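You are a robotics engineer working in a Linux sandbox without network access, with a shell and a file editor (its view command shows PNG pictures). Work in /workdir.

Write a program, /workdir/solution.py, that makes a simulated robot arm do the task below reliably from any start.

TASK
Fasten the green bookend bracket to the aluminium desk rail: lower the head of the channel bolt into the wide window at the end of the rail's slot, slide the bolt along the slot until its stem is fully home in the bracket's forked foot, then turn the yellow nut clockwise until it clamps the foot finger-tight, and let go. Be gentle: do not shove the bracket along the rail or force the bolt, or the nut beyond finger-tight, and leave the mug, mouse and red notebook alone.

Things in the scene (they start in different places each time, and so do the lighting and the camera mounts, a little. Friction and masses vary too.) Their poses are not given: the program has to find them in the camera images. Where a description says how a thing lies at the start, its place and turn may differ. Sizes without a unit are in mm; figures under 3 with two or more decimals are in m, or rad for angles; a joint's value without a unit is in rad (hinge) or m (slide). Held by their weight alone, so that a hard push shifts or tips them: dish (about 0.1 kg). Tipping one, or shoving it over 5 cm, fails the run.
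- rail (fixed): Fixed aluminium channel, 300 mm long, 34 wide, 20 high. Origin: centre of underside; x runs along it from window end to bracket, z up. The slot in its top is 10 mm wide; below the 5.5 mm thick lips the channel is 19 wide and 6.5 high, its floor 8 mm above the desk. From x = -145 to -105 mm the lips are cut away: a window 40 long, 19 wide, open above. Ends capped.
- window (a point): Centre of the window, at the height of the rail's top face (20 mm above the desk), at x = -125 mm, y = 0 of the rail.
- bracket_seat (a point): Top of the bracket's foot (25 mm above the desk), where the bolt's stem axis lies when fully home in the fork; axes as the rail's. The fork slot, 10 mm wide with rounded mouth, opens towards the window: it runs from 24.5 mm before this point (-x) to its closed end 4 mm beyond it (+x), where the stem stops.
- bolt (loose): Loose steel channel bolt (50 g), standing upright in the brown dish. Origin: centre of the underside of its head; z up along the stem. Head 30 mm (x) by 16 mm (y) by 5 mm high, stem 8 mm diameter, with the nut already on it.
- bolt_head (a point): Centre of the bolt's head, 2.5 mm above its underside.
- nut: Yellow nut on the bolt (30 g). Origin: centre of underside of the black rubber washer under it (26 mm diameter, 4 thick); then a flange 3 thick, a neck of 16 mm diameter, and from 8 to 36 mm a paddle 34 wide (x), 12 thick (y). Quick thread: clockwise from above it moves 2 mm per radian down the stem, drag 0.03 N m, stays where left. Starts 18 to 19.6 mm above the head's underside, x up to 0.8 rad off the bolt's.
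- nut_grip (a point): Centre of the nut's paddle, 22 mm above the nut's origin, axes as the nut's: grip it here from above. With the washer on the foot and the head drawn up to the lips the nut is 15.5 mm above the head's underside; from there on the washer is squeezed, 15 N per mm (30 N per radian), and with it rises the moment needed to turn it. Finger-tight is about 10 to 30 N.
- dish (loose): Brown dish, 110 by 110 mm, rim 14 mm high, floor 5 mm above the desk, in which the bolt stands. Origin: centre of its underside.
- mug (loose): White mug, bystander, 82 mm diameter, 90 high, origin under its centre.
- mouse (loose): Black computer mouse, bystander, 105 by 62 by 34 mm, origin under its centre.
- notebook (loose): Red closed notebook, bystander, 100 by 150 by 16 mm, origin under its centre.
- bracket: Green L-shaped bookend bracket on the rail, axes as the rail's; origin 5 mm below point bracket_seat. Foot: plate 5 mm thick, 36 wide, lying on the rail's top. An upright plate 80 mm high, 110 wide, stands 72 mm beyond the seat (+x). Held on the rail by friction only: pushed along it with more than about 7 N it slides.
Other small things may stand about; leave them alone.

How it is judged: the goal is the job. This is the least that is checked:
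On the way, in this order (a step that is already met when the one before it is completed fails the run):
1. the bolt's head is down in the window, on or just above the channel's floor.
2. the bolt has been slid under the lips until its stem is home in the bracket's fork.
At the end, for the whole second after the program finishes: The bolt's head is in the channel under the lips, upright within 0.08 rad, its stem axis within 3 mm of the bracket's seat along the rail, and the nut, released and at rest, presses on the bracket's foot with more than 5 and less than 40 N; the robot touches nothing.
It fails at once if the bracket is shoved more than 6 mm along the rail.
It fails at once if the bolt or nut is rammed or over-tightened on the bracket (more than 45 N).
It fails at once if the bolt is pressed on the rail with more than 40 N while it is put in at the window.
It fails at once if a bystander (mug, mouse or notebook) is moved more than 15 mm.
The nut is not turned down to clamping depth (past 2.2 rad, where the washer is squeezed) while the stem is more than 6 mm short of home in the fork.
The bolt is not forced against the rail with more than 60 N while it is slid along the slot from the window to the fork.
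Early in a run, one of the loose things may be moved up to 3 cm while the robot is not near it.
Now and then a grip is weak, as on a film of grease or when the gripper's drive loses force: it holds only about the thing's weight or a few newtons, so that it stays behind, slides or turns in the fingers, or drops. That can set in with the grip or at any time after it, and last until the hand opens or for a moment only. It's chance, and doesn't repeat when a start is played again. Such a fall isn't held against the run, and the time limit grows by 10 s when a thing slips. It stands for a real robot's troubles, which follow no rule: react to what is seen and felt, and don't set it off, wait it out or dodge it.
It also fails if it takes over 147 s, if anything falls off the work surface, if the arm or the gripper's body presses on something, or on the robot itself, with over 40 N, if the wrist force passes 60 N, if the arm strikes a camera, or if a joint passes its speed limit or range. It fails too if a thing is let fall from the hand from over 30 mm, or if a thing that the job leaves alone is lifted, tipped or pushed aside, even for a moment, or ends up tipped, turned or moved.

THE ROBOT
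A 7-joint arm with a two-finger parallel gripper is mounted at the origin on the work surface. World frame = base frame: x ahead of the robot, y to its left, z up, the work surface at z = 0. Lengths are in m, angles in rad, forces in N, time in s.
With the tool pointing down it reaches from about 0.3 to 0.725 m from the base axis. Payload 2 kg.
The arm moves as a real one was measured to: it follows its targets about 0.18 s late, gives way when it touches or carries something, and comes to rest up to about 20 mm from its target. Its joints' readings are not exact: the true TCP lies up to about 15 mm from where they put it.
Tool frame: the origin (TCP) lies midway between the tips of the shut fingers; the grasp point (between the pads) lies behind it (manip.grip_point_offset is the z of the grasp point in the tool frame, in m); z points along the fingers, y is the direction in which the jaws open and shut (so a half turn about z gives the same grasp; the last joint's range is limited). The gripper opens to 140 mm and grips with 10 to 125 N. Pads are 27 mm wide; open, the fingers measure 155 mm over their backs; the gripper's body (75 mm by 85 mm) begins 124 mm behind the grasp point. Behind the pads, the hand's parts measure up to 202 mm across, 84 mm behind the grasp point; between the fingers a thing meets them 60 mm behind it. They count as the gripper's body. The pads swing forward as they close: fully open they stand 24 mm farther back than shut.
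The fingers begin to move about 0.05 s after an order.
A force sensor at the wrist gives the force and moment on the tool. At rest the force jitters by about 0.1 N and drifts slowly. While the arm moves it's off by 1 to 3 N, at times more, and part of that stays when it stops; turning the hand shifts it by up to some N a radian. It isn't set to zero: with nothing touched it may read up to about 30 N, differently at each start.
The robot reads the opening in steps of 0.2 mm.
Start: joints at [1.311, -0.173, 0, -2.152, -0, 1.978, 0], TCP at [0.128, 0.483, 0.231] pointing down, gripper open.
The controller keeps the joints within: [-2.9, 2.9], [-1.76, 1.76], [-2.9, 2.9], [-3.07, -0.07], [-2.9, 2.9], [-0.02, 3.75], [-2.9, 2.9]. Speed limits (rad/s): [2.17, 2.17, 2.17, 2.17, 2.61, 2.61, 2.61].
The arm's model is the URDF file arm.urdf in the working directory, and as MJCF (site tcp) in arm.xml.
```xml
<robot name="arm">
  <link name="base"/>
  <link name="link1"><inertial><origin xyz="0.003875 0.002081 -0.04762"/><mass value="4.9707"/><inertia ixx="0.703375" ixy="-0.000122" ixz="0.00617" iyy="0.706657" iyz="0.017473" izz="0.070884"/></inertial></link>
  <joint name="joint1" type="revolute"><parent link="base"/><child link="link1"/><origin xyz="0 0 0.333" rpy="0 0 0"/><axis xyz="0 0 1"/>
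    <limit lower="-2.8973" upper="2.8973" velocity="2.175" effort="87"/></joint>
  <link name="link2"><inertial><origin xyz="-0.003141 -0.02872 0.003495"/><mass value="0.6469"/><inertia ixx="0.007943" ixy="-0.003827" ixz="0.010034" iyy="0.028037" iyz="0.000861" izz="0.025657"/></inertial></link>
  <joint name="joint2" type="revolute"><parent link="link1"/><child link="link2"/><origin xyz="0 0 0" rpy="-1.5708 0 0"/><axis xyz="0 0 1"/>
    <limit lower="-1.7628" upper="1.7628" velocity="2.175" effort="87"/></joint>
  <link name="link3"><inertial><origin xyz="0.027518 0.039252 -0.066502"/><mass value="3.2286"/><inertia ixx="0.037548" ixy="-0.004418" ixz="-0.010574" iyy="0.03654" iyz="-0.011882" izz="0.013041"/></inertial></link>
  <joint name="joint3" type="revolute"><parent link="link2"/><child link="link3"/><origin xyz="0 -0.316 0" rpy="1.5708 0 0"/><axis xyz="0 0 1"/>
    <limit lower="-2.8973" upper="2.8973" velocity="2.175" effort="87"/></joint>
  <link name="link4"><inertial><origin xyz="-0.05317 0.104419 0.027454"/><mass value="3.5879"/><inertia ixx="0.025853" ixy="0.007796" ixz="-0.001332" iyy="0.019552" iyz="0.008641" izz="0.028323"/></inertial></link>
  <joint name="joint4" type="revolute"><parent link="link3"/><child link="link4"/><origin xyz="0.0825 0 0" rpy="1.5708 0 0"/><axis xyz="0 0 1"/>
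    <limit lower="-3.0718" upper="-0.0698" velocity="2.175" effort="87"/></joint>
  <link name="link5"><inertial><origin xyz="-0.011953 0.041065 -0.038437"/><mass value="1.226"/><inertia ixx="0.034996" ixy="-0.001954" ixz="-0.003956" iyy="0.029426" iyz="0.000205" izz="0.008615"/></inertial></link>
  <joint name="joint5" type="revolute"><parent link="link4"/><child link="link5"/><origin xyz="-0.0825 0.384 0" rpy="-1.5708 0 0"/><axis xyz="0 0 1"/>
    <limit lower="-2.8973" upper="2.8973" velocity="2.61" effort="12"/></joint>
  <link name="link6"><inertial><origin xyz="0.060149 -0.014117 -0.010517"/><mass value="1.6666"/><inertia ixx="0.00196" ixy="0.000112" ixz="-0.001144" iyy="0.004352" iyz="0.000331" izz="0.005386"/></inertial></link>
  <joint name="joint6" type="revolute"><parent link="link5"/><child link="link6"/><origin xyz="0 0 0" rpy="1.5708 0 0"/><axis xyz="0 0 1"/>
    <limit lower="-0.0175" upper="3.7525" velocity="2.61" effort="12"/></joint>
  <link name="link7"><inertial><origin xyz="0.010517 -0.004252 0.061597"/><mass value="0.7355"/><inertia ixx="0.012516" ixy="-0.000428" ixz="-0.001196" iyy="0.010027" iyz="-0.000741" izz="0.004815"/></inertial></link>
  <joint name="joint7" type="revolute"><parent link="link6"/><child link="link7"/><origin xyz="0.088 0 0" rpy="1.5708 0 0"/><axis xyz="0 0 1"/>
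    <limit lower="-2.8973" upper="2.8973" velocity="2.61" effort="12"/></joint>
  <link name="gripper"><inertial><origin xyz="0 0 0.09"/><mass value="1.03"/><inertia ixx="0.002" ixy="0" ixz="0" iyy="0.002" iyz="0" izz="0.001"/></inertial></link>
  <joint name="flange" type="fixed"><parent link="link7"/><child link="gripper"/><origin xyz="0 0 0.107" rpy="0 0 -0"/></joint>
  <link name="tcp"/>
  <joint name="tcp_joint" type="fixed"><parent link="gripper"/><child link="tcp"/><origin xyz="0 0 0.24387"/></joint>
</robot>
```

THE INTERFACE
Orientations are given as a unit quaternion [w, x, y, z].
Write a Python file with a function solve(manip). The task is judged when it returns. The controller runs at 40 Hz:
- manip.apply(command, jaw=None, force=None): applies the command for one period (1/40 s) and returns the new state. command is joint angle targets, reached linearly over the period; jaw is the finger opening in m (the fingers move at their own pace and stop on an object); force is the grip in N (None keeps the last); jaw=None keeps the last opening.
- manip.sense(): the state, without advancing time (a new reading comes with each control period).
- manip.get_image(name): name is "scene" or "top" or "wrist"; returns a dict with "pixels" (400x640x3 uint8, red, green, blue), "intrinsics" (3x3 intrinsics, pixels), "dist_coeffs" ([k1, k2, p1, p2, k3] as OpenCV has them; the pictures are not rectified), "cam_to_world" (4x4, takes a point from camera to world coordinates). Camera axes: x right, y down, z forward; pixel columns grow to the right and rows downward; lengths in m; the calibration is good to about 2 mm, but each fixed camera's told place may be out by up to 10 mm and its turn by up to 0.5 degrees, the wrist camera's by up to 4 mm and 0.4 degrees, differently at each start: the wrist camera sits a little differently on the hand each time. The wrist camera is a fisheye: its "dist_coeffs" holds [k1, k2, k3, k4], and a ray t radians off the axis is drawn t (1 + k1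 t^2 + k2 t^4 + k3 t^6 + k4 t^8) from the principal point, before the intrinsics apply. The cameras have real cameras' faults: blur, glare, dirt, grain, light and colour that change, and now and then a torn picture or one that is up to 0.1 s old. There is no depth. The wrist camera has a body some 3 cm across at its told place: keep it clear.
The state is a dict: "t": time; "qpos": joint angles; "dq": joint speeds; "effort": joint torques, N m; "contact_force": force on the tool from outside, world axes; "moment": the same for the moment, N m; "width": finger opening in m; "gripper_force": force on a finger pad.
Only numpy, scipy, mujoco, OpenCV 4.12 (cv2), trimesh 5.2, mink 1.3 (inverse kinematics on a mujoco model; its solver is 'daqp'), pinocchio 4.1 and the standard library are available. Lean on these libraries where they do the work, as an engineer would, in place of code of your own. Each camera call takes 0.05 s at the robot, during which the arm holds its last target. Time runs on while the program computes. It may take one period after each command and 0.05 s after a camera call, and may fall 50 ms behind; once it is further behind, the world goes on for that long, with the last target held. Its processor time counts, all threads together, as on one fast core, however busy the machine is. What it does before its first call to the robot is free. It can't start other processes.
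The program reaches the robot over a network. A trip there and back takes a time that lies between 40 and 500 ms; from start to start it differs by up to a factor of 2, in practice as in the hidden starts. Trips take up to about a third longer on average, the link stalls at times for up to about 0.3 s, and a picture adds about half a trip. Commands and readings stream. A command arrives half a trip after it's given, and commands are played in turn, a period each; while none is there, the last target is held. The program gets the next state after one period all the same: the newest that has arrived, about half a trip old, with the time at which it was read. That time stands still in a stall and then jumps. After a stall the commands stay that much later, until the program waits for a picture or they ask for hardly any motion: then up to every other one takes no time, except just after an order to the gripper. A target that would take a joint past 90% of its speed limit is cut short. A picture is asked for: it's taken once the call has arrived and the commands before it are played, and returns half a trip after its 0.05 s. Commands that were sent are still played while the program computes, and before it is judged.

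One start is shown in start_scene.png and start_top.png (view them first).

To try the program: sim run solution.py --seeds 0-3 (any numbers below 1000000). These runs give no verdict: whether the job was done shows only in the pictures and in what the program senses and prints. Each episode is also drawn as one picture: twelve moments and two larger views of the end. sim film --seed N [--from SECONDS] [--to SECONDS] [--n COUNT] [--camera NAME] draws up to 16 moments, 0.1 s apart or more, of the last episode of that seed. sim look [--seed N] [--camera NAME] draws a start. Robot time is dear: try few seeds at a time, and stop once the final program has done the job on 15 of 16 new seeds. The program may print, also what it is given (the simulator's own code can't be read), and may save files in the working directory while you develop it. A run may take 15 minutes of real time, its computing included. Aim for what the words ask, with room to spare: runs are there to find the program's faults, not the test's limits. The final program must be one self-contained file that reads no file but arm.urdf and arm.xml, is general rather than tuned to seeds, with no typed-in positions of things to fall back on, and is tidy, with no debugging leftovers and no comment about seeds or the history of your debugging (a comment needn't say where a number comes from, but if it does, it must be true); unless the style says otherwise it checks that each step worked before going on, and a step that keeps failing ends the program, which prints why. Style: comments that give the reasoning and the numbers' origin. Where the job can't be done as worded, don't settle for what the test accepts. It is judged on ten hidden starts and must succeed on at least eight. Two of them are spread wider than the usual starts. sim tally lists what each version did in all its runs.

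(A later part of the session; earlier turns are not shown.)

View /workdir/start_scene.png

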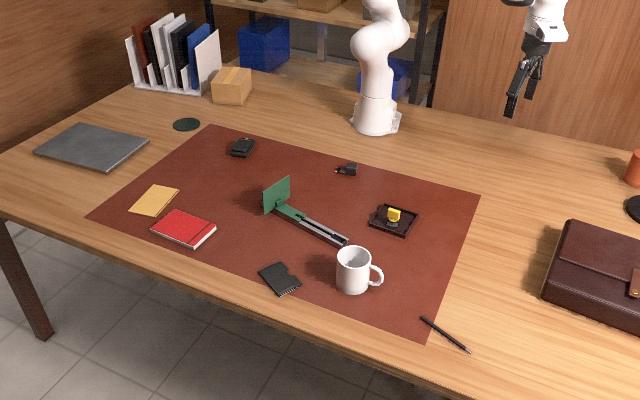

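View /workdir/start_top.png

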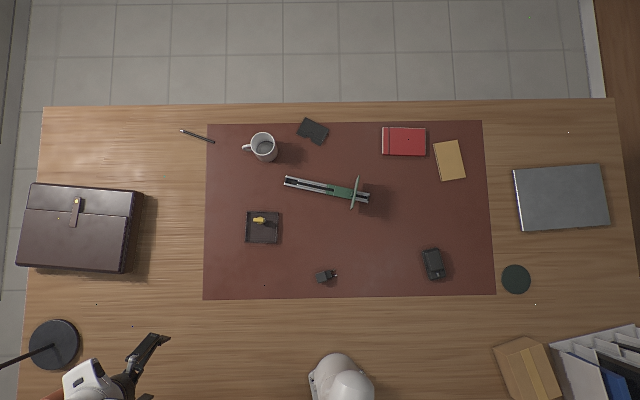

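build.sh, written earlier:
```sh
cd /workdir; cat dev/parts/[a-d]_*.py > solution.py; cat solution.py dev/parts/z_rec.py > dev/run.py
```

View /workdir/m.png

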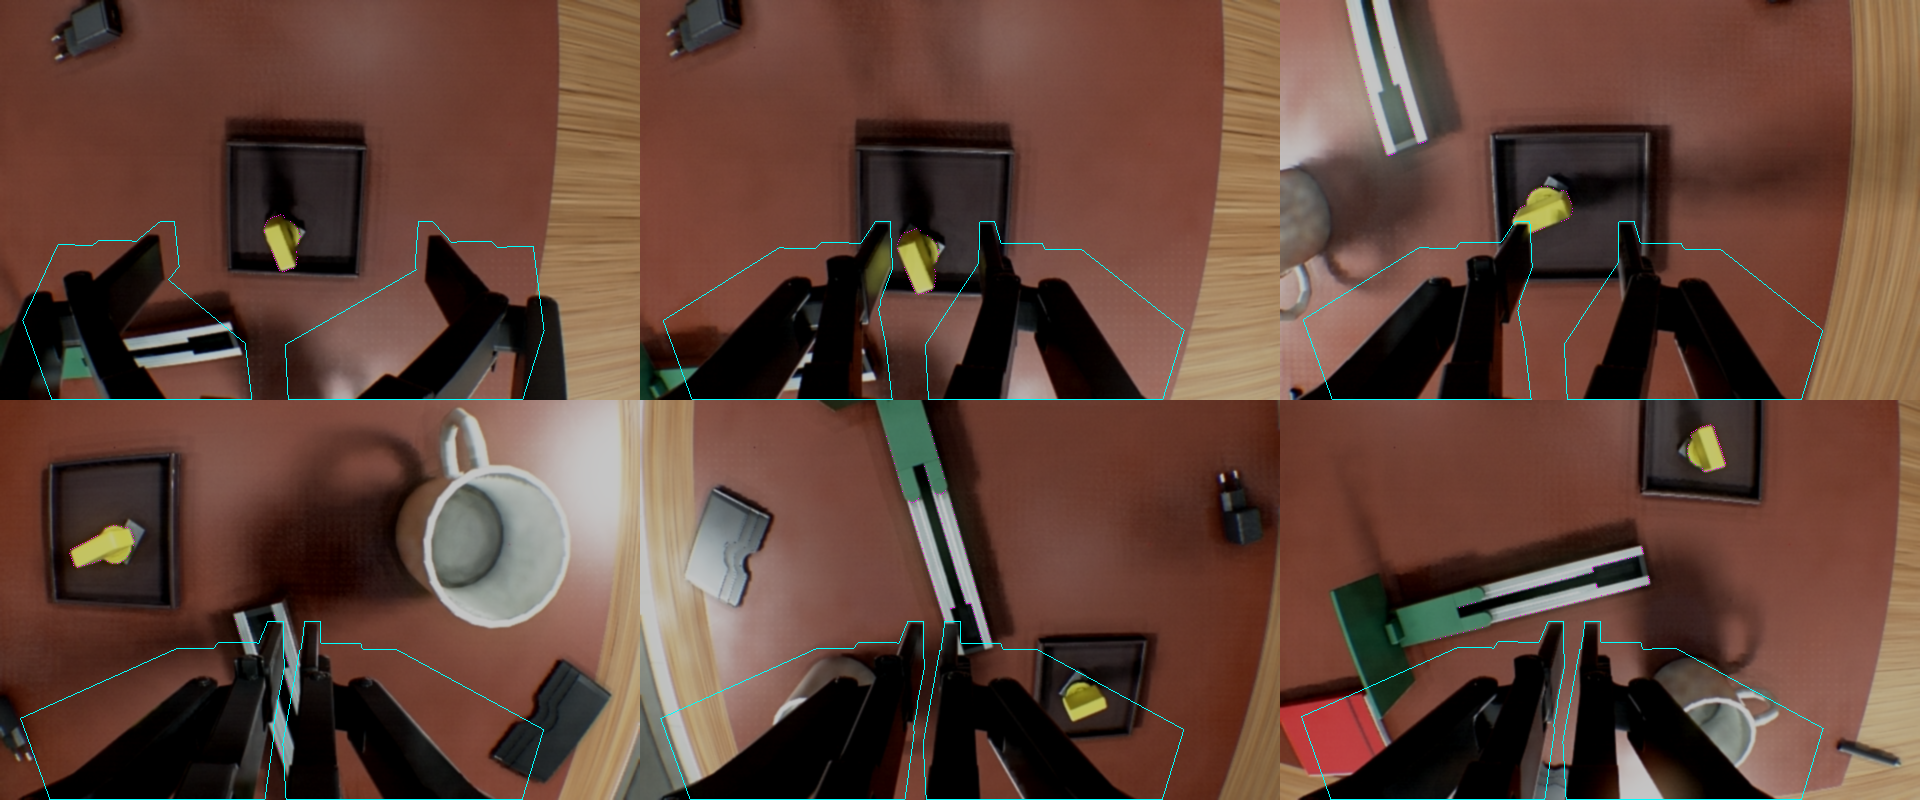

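```bash
cd /workdir && python3 - <<'EOF'
p='dev/parts/c_vision.py';s=open(p).read()
s=s.replace('''    knuckle = box((-16, 16), (y, y + 27), (-75, -42))
    links = np.vstack([box((-20, 20), (y, y + 40), (-62,)), box((-22, 22), (5, 75), (-135,))])
''','''    knuckle = box((-14, 14), (y + 2, y + 22), (-80, -48))
    links = np.vstack([box((-15, 15), (y + 4, y + 38), (-66,)), box((-19, 19), (12, 62), (-140,))])
''');open(p,'w').write(s)
EOF
sh dev/build.sh; time sim run dev/run.py --seeds 1
```

```text
seed 1: ran (64.93 s, 0.61 s of it while the program computed)
  peaks (forces smoothed over 0.04 s; joint_speed as a share of its limit): {'wrist_N': 3.76, 'joint_speed': 0.61}
  printed:
    0.4 0.9163224101066589 [0.626 0.034] -1.3131853071795858 0.013500000000000005 [array([0.486, 0.222]), array([ 0.753, -0.345]), array([ 0.654, -0.435])]
    4.5 0.9942196531791907
    4.5 [   -0.092     0.032    -0.168    -0.673     0.93      0.215     0.102     4.369     0.915    -4.335     3.036    -5.747    -0.184   634.979    18.089
     -1308.191    15.864]
    7.5 look ('rail', 'bracket') 1.0
    7.5 [    1.329    -1.252    -1.004     1.702     3.007     0.604     0.096     4.368     2.809    -4.627     6.522    -9.44      0.948   630.952    17.453
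     -1308.827    15.906]
    10.3 look ('rail', 'bracket') 1.0
    10.3 [    1.426    -1.281    -1.021     1.902     2.516     0.395    -0.233     5.506     4.068    -2.987    11.697    -8.804     0.373   631.306    20.208
     -1310.558    15.978]
    13.3 0.8260162601626017 0.9512195121951219 [0.495 0.208 0.024] 0.3543394093527578
    16.3 look ('nut',) 0.93
    16.3 [0.495 0.208 0.024] 0.3418748883650692 twist 0.6200000000000019
    19.8 look ('nut',) 0.77
    19.8 [0.496 0.209 0.023] 0.3376784384368992 twist 0.6800000000000019
    22.5 look ('nut',) 0.93
    22.5 [0.496 0.209 0.022] 0.3375289489470124 0.6400000000000019
    25.4 miss 0.0002959148401674828
    26.0 look ('nut',) 0.91
    27.3 width 0.009333000000000001 59.17519569396973 [ 1.096 -8.66  -4.583]
    27.3 in hand [-0.241 -0.224 13.051]
    27.9 look ('nut',) 0.0
    27.9 [0. 0. 0. 0. 0. 0.]
    29.9 look ('nut',) 0.0
    29.9 [0. 0. 0. 0. 0. 0.]
    32.7 look ('nut', 'rail') 1.0
    32.7 [-125.416    0.186   34.941   -0.       0.002]
    35.1 0.00025077986973276564
    35.7 look ('nut', 'rail') 1.0
    35.7 [-124.83     0.023   23.585   -0.001    0.001] [ 0.392 -0.01  -0.351 -0.29  -1.321  0.016]
    37.5 False
    38.3 in [-124.836    0.685    6.66     0.       0.002] [-0.178 -0.001  1.708]
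    38.9 look ('nut', 'rail') 1.0
    38.9 [-124.901    0.909    6.514   -0.       0.002]
    43.7 False
    44.8 look ('nut', 'rail', 'bracket') 0.97
    44.8 slid [-20.208  -0.149   6.343  -0.001   0.001] [-0.378  0.068  2.256] 0.015887014526202045
    47.1 False
    47.1 near [ 4.275 -0.011  6.355  0.     0.001] [-0.723  0.231  1.811]
    49.3 False
    50.1 home [15.213 -0.033  6.477  0.001  0.009] [-2.522  0.272  2.432] 0.015887014526202045
    50.7 look ('nut', 'rail', 'bracket') 1.0
    50.7 [15.165 -0.157  6.261  0.001  0.008] 0.01583803344857142
    50.7 c0 0.6395047882026215
    54.0 [15.78   0.903  4.611 -1.158  0.002] [-0.306 -0.842  2.493] [-0.122  0.27  -0.083]
    59.6 [16.494  0.307  3.7    0.988  0.005] [-1.325  0.315  0.636] [0.376 0.002 0.078] 0.009333000000000001
    61.2 [-0.723 -0.78   0.768] [ 0.119  0.143 -0.04 ]
    63.4 look ('nut', 'rail', 'bracket') 1.0
    63.4 [16.21  -0.264 22.654] 2.8084455225617218 0.015850706054530157
    63.4 [[-0.381 -1.925 -0.21   0.923 -0.06   0.029 -0.005]
     [ 0.787  1.179 -0.002  1.004  0.839  0.56   0.507]] [-0.003 -0.085 -0.044  0.195  0.008  0.04   0.001] 0.365312159361452 [    1.936    -0.985    -2.985     1.676     1.382    -1.639    -0.886     8.808     1.665    -6.067    21.293     1.447    -9.167   633.493    22.202
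     -1306.647    15.851]
    saved dev/rec/221127_3574.pkl
seed 1 drawn, picture: /workdir/pics/film_2_1.png
1 run

real	1m26.088s
user	0m0.027s
sys	0m0.012s
```

View /workdir/pics/film_2_1.png

```bash
cd /workdir && cat > dev/show.py <<'EOF'
"""show.py rec [first last]: zoomed wrist pictures with the fitted edges"""
import sys,pickle,glob,os
exec(open('solution.py').read())
fn=sys.argv[1] if sys.argv[1]!='last' else max(glob.glob('dev/rec/*.pkl'),key=os.path.getmtime)
log,ims,fits=pickle.load(open(fn,'rb'))
class A(Arm):
    def picture(s,n):s.states=[s.cur[2]];return s.cur[1]
a=A();sc=Scene(a);out=[]
F={f['i']:f for f in fits};idx=[i for i in range(len(ims)) if ims[i][0]=='wrist']
if len(sys.argv)>2:idx=[i for i in idx if int(sys.argv[2])<=i<=int(sys.argv[3])]
for i in idx:
    a.cur=ims[i];v=View(a,'wrist');f=F.get(i);raw=ims[i][1]['pixels'][...,::-1];pts=[];c=np.array([310,200]);Z=1
    if f:
        sc.x,sc.nut_guess,sc.held,sc.twist=f['x'],f['guess'],f['held'],f['twist'];fr=sc.frames(v)
        for nm in f['names']:
            e=sc.visible_edges(v,fr,nm)
            if len(e):pts+=list(v.project(fr[nm],e[:,:3]))
        if 'nut' in f['names']:
            c=v.project(fr['nut'],np.array([[0,0,.005]]))[0];Z=3.5
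            pts+=list(v.project(fr['nut']@head_in_nut(sc.twist),HEAD))
    M=np.array([[Z,0,200-Z*c[0]],[0,Z,200-Z*c[1]]],float);im=cv2.warpAffine(raw,M,(400,400),flags=cv2.INTER_CUBIC)
    for p in pts:cv2.circle(im,tuple(np.round(M@[*p,1]).astype(int)),1 if Z>1 else 0,(255,0,255),-1)
    cv2.putText(im,'%d t%.1f %s'%(i,ims[i][2]['t'],'%.2f'%f['share'] if f else ''),(5,20),0,.6,(0,255,0),2);out.append(im)
out+=[out[0]*0]*(-len(out)%5)
cv2.imwrite('m.png',np.vstack([np.hstack(out[i:i+5]) for i in range(0,len(out),5)]))
EOF
cat > dev/forces.py <<'EOF'
import sys,pickle,glob,os
exec(open('solution.py').read());sys.path.insert(0,'dev');from plot import plot
fn=sys.argv[1] if sys.argv[1]!='last' else max(glob.glob('dev/rec/*.pkl'),key=os.path.getmtime)
log,ims,fits=pickle.load(open(fn,'rb'));a=Arm();sc=Scene(a);sc.x=fits[-1]['x'];R=sc.rail()
log=[l for l in log if float(sys.argv[2])<l[1]['t']<float(sys.argv[3])]
g=lambda k:np.array([l[1][k] for l in log]);t=g('t');T=np.array([inv(R)@a.forward(q+sc.x[6:13]) for q in g('qpos')])
F=(g('contact_force')-g('contact_force')[:10].mean(0))@R[:3,:3];M=g('moment')@R[:3,:3];c=np.unwrap([wrap(np.pi-yaw_of(x)) for x in T])
plot([('F',[(t,F[:,k]) for k in range(3)]),('Mz',[(t,M[:,2])]),('Mxy',[(t,M[:,0]),(t,M[:,1])]),('c',[(t,c)]),('x',[(t,T[:,0,3]*1e3)]),('y',[(t,T[:,1,3]*1e3)]),('z',[(t,T[:,2,3]*1e3)]),('w',[(t,g('width')*1e3),(t,g('gripper_force')/4)])],'m2.png',H=160)
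EOF
python3 dev/show.py last; python3 dev/forces.py last 35 62
```

View /workdir/m.png

View /workdir/m2.png

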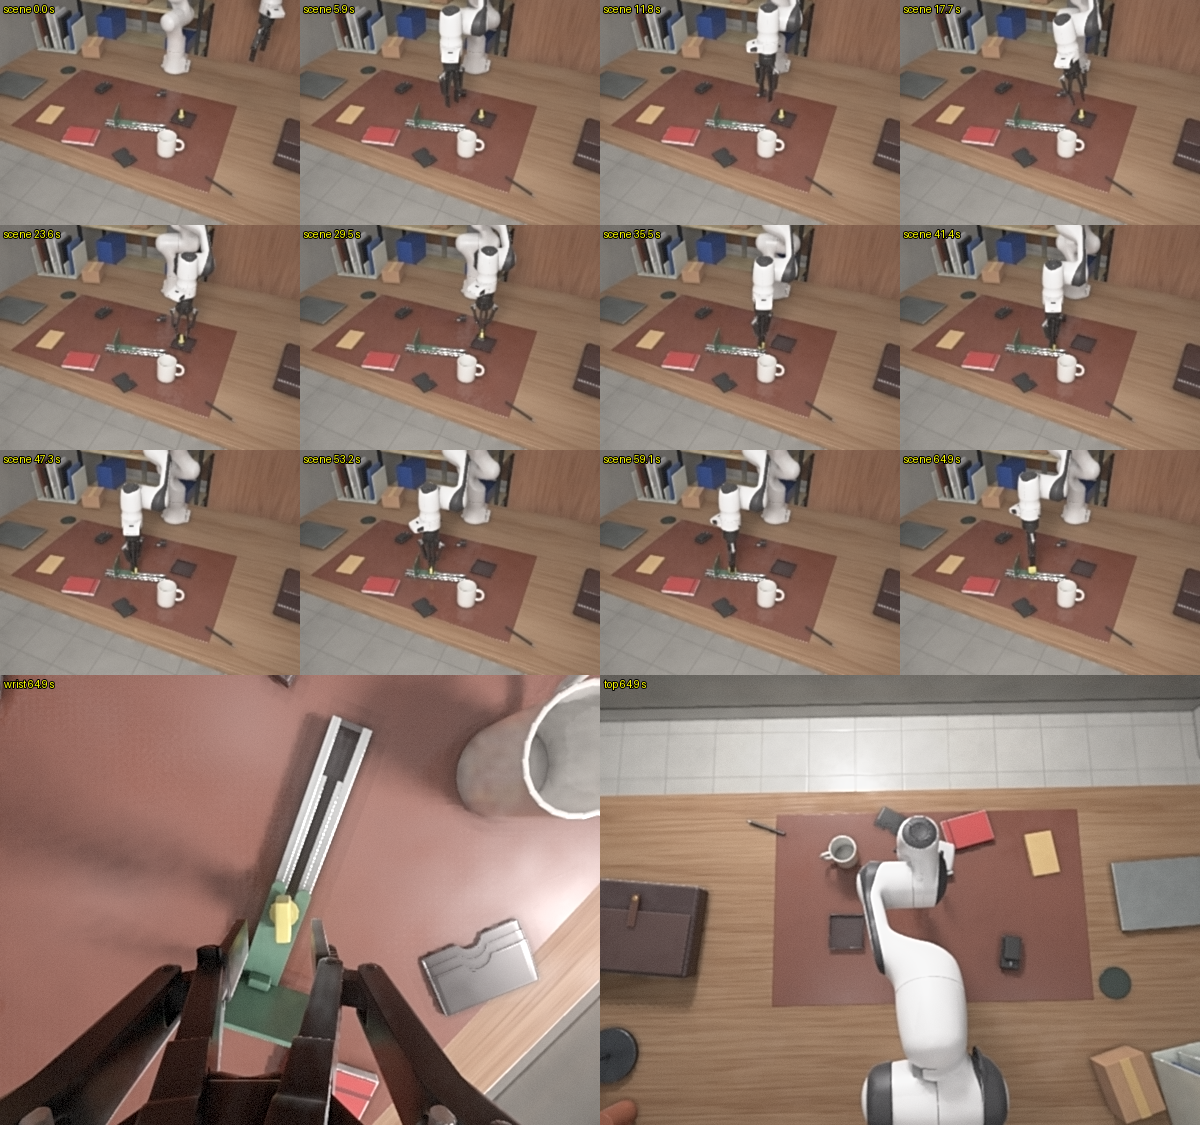

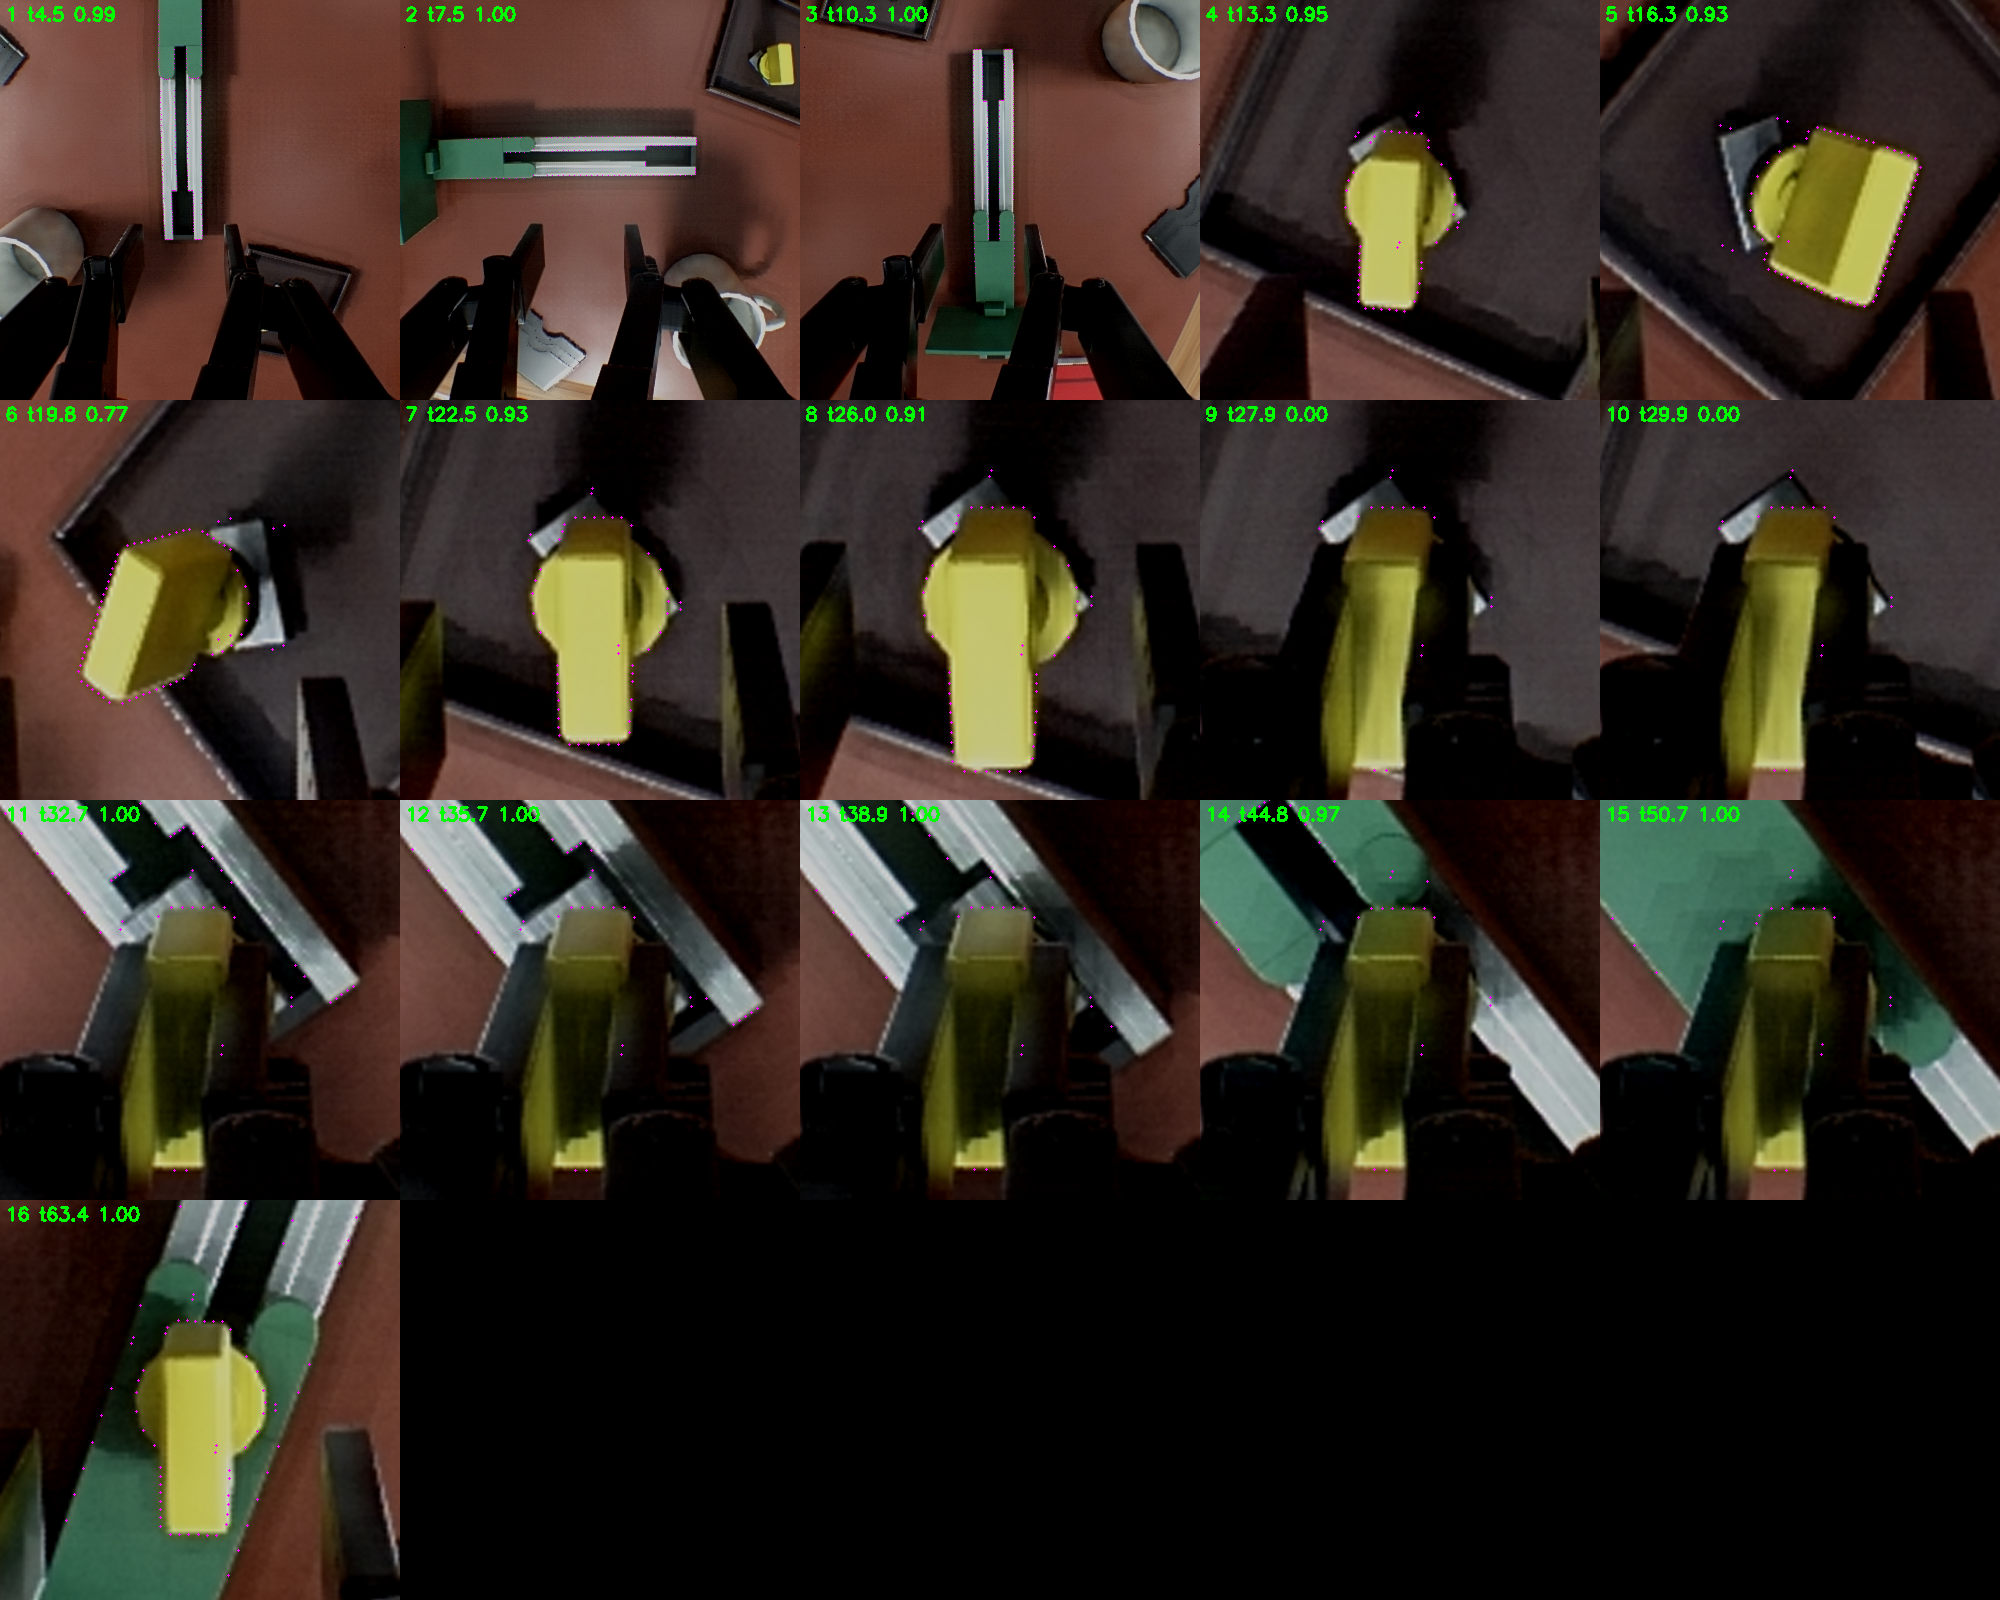

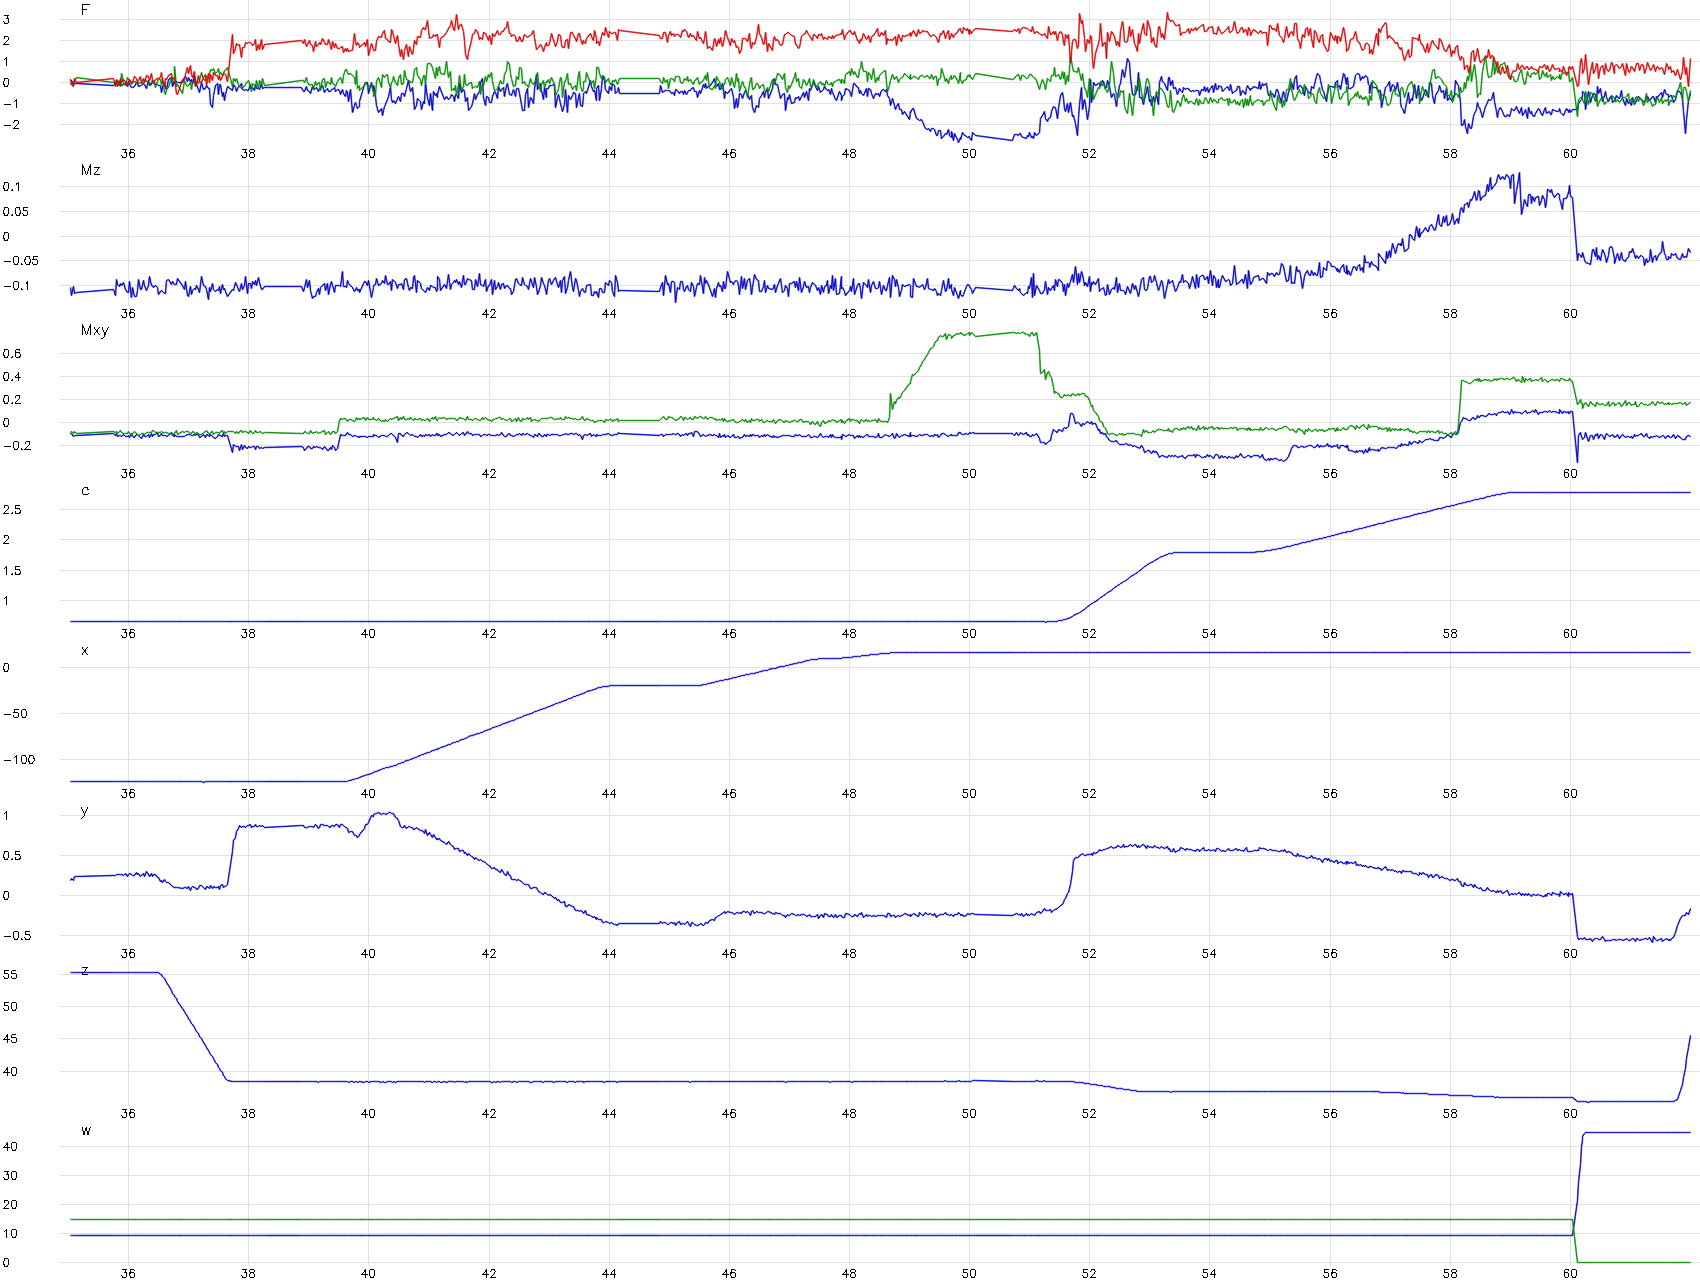

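```bash
cd /workdir && cat > dev/t_shape.py <<'EOF'
import sys,pickle,glob,os
exec(open('solution.py').read())
np.set_printoptions(precision=2,suppress=True,linewidth=160)
log,ims,fits=pickle.load(open(glob.glob('dev/rec/*.pkl')[0],'rb'))
class A(Arm):
    def picture(s,n):s.states=[s.cur[2]];return s.cur[1]
def rb(b,z0=8,z1=36):return np.vstack([box((-17,17),(b-6,6-b),(z0+b,z1-b)),box((b-17,17-b),(-6,6),(z0+b,z1-b)),box((b-17,17-b),(b-6,6-b),(z0,z1))])
for b in (0.01,.6,1,1.5):
  for rf in (13,12.5):
    YELLOW_PARTS[0]=rb(b);YELLOW_PARTS[1]=cylinder(rf,(4,7))
    a=A();sc=Scene(a);sc.x,sc.P=[x.copy() for x in fits[0]['pre']];o=[]
    for f in fits[:8]:
        a.cur=ims[f['i']];v=View(a,'wrist')
        if f['i']==4:sc.guess_nut(f['guess'],[.01,.01,.004,.002,.002,.2])
        s=sc.fit(v,f['names'],(10,5,3,2))
        if f['i']>=4:
            fr=sc.frames(v);e=sc.visible_edges(v,fr,'nut');p,n,ok=v.find_edges(fr['nut'],e,2);r=sc.misses(v,sc.x,[('nut',e[ok,:3],p[ok],n[ok])]);o.append((s,np.abs(r).mean(),sc.x[31]))
    print(b,rf,np.array(o).T.ravel(),'z %.2f'%(sc.nut()[2,3]*1e3),sc.x[:3]*1e3)
EOF
python3 dev/t_shape.py
```

```text
0.01 13 [ 0.89  0.89  0.71  0.85  0.82  0.27  0.45  0.38  0.36  0.4  -0.09 -0.28 -0.4  -0.03 -0.05] z 21.30 [ 1.98 -0.91 -2.94]
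0.01 12.5 [ 0.82  0.86  0.73  0.86  0.76  0.49  0.39  0.4   0.57  0.54  0.03 -0.19 -0.28  0.11  0.18] z 20.85 [ 1.76 -0.5  -3.68]
0.6 13 [ 0.93  0.95  0.75  0.91  0.84  0.31  0.32  0.49  0.3   0.3  -0.03 -0.14 -0.16 -0.03 -0.03] z 22.46 [ 1.99 -1.01 -1.99]
0.6 12.5 [ 0.91  0.92  0.76  0.91  0.79  0.38  0.29  0.57  0.41  0.48  0.11 -0.09 -0.01  0.16  0.2 ] z 22.36 [ 1.64 -0.68 -2.7 ]
1 13 [ 0.93  0.98  0.79  0.95  0.88  0.27  0.26  0.62  0.22  0.26 -0.03 -0.12 -0.13 -0.   -0.03] z 23.44 [ 1.75 -1.15 -1.57]
1 12.5 [ 0.93  0.97  0.67  0.95  0.89  0.35  0.31  0.72  0.34  0.39  0.15 -0.02 -0.29  0.18  0.16] z 23.68 [ 1.26 -0.93 -2.39]
1.5 13 [ 0.94  0.96  0.67  1.    0.9   0.25  0.26  0.64  0.23  0.34  0.04  0.07 -0.04  0.01 -0.01] z 24.64 [ 1.39 -1.28 -0.63]
1.5 12.5 [0.95 0.96 0.79 1.   0.88 0.27 0.23 0.66 0.26 0.34 0.22 0.17 0.27 0.24 0.24] z 24.73 [ 1.27 -0.9  -0.67]
```

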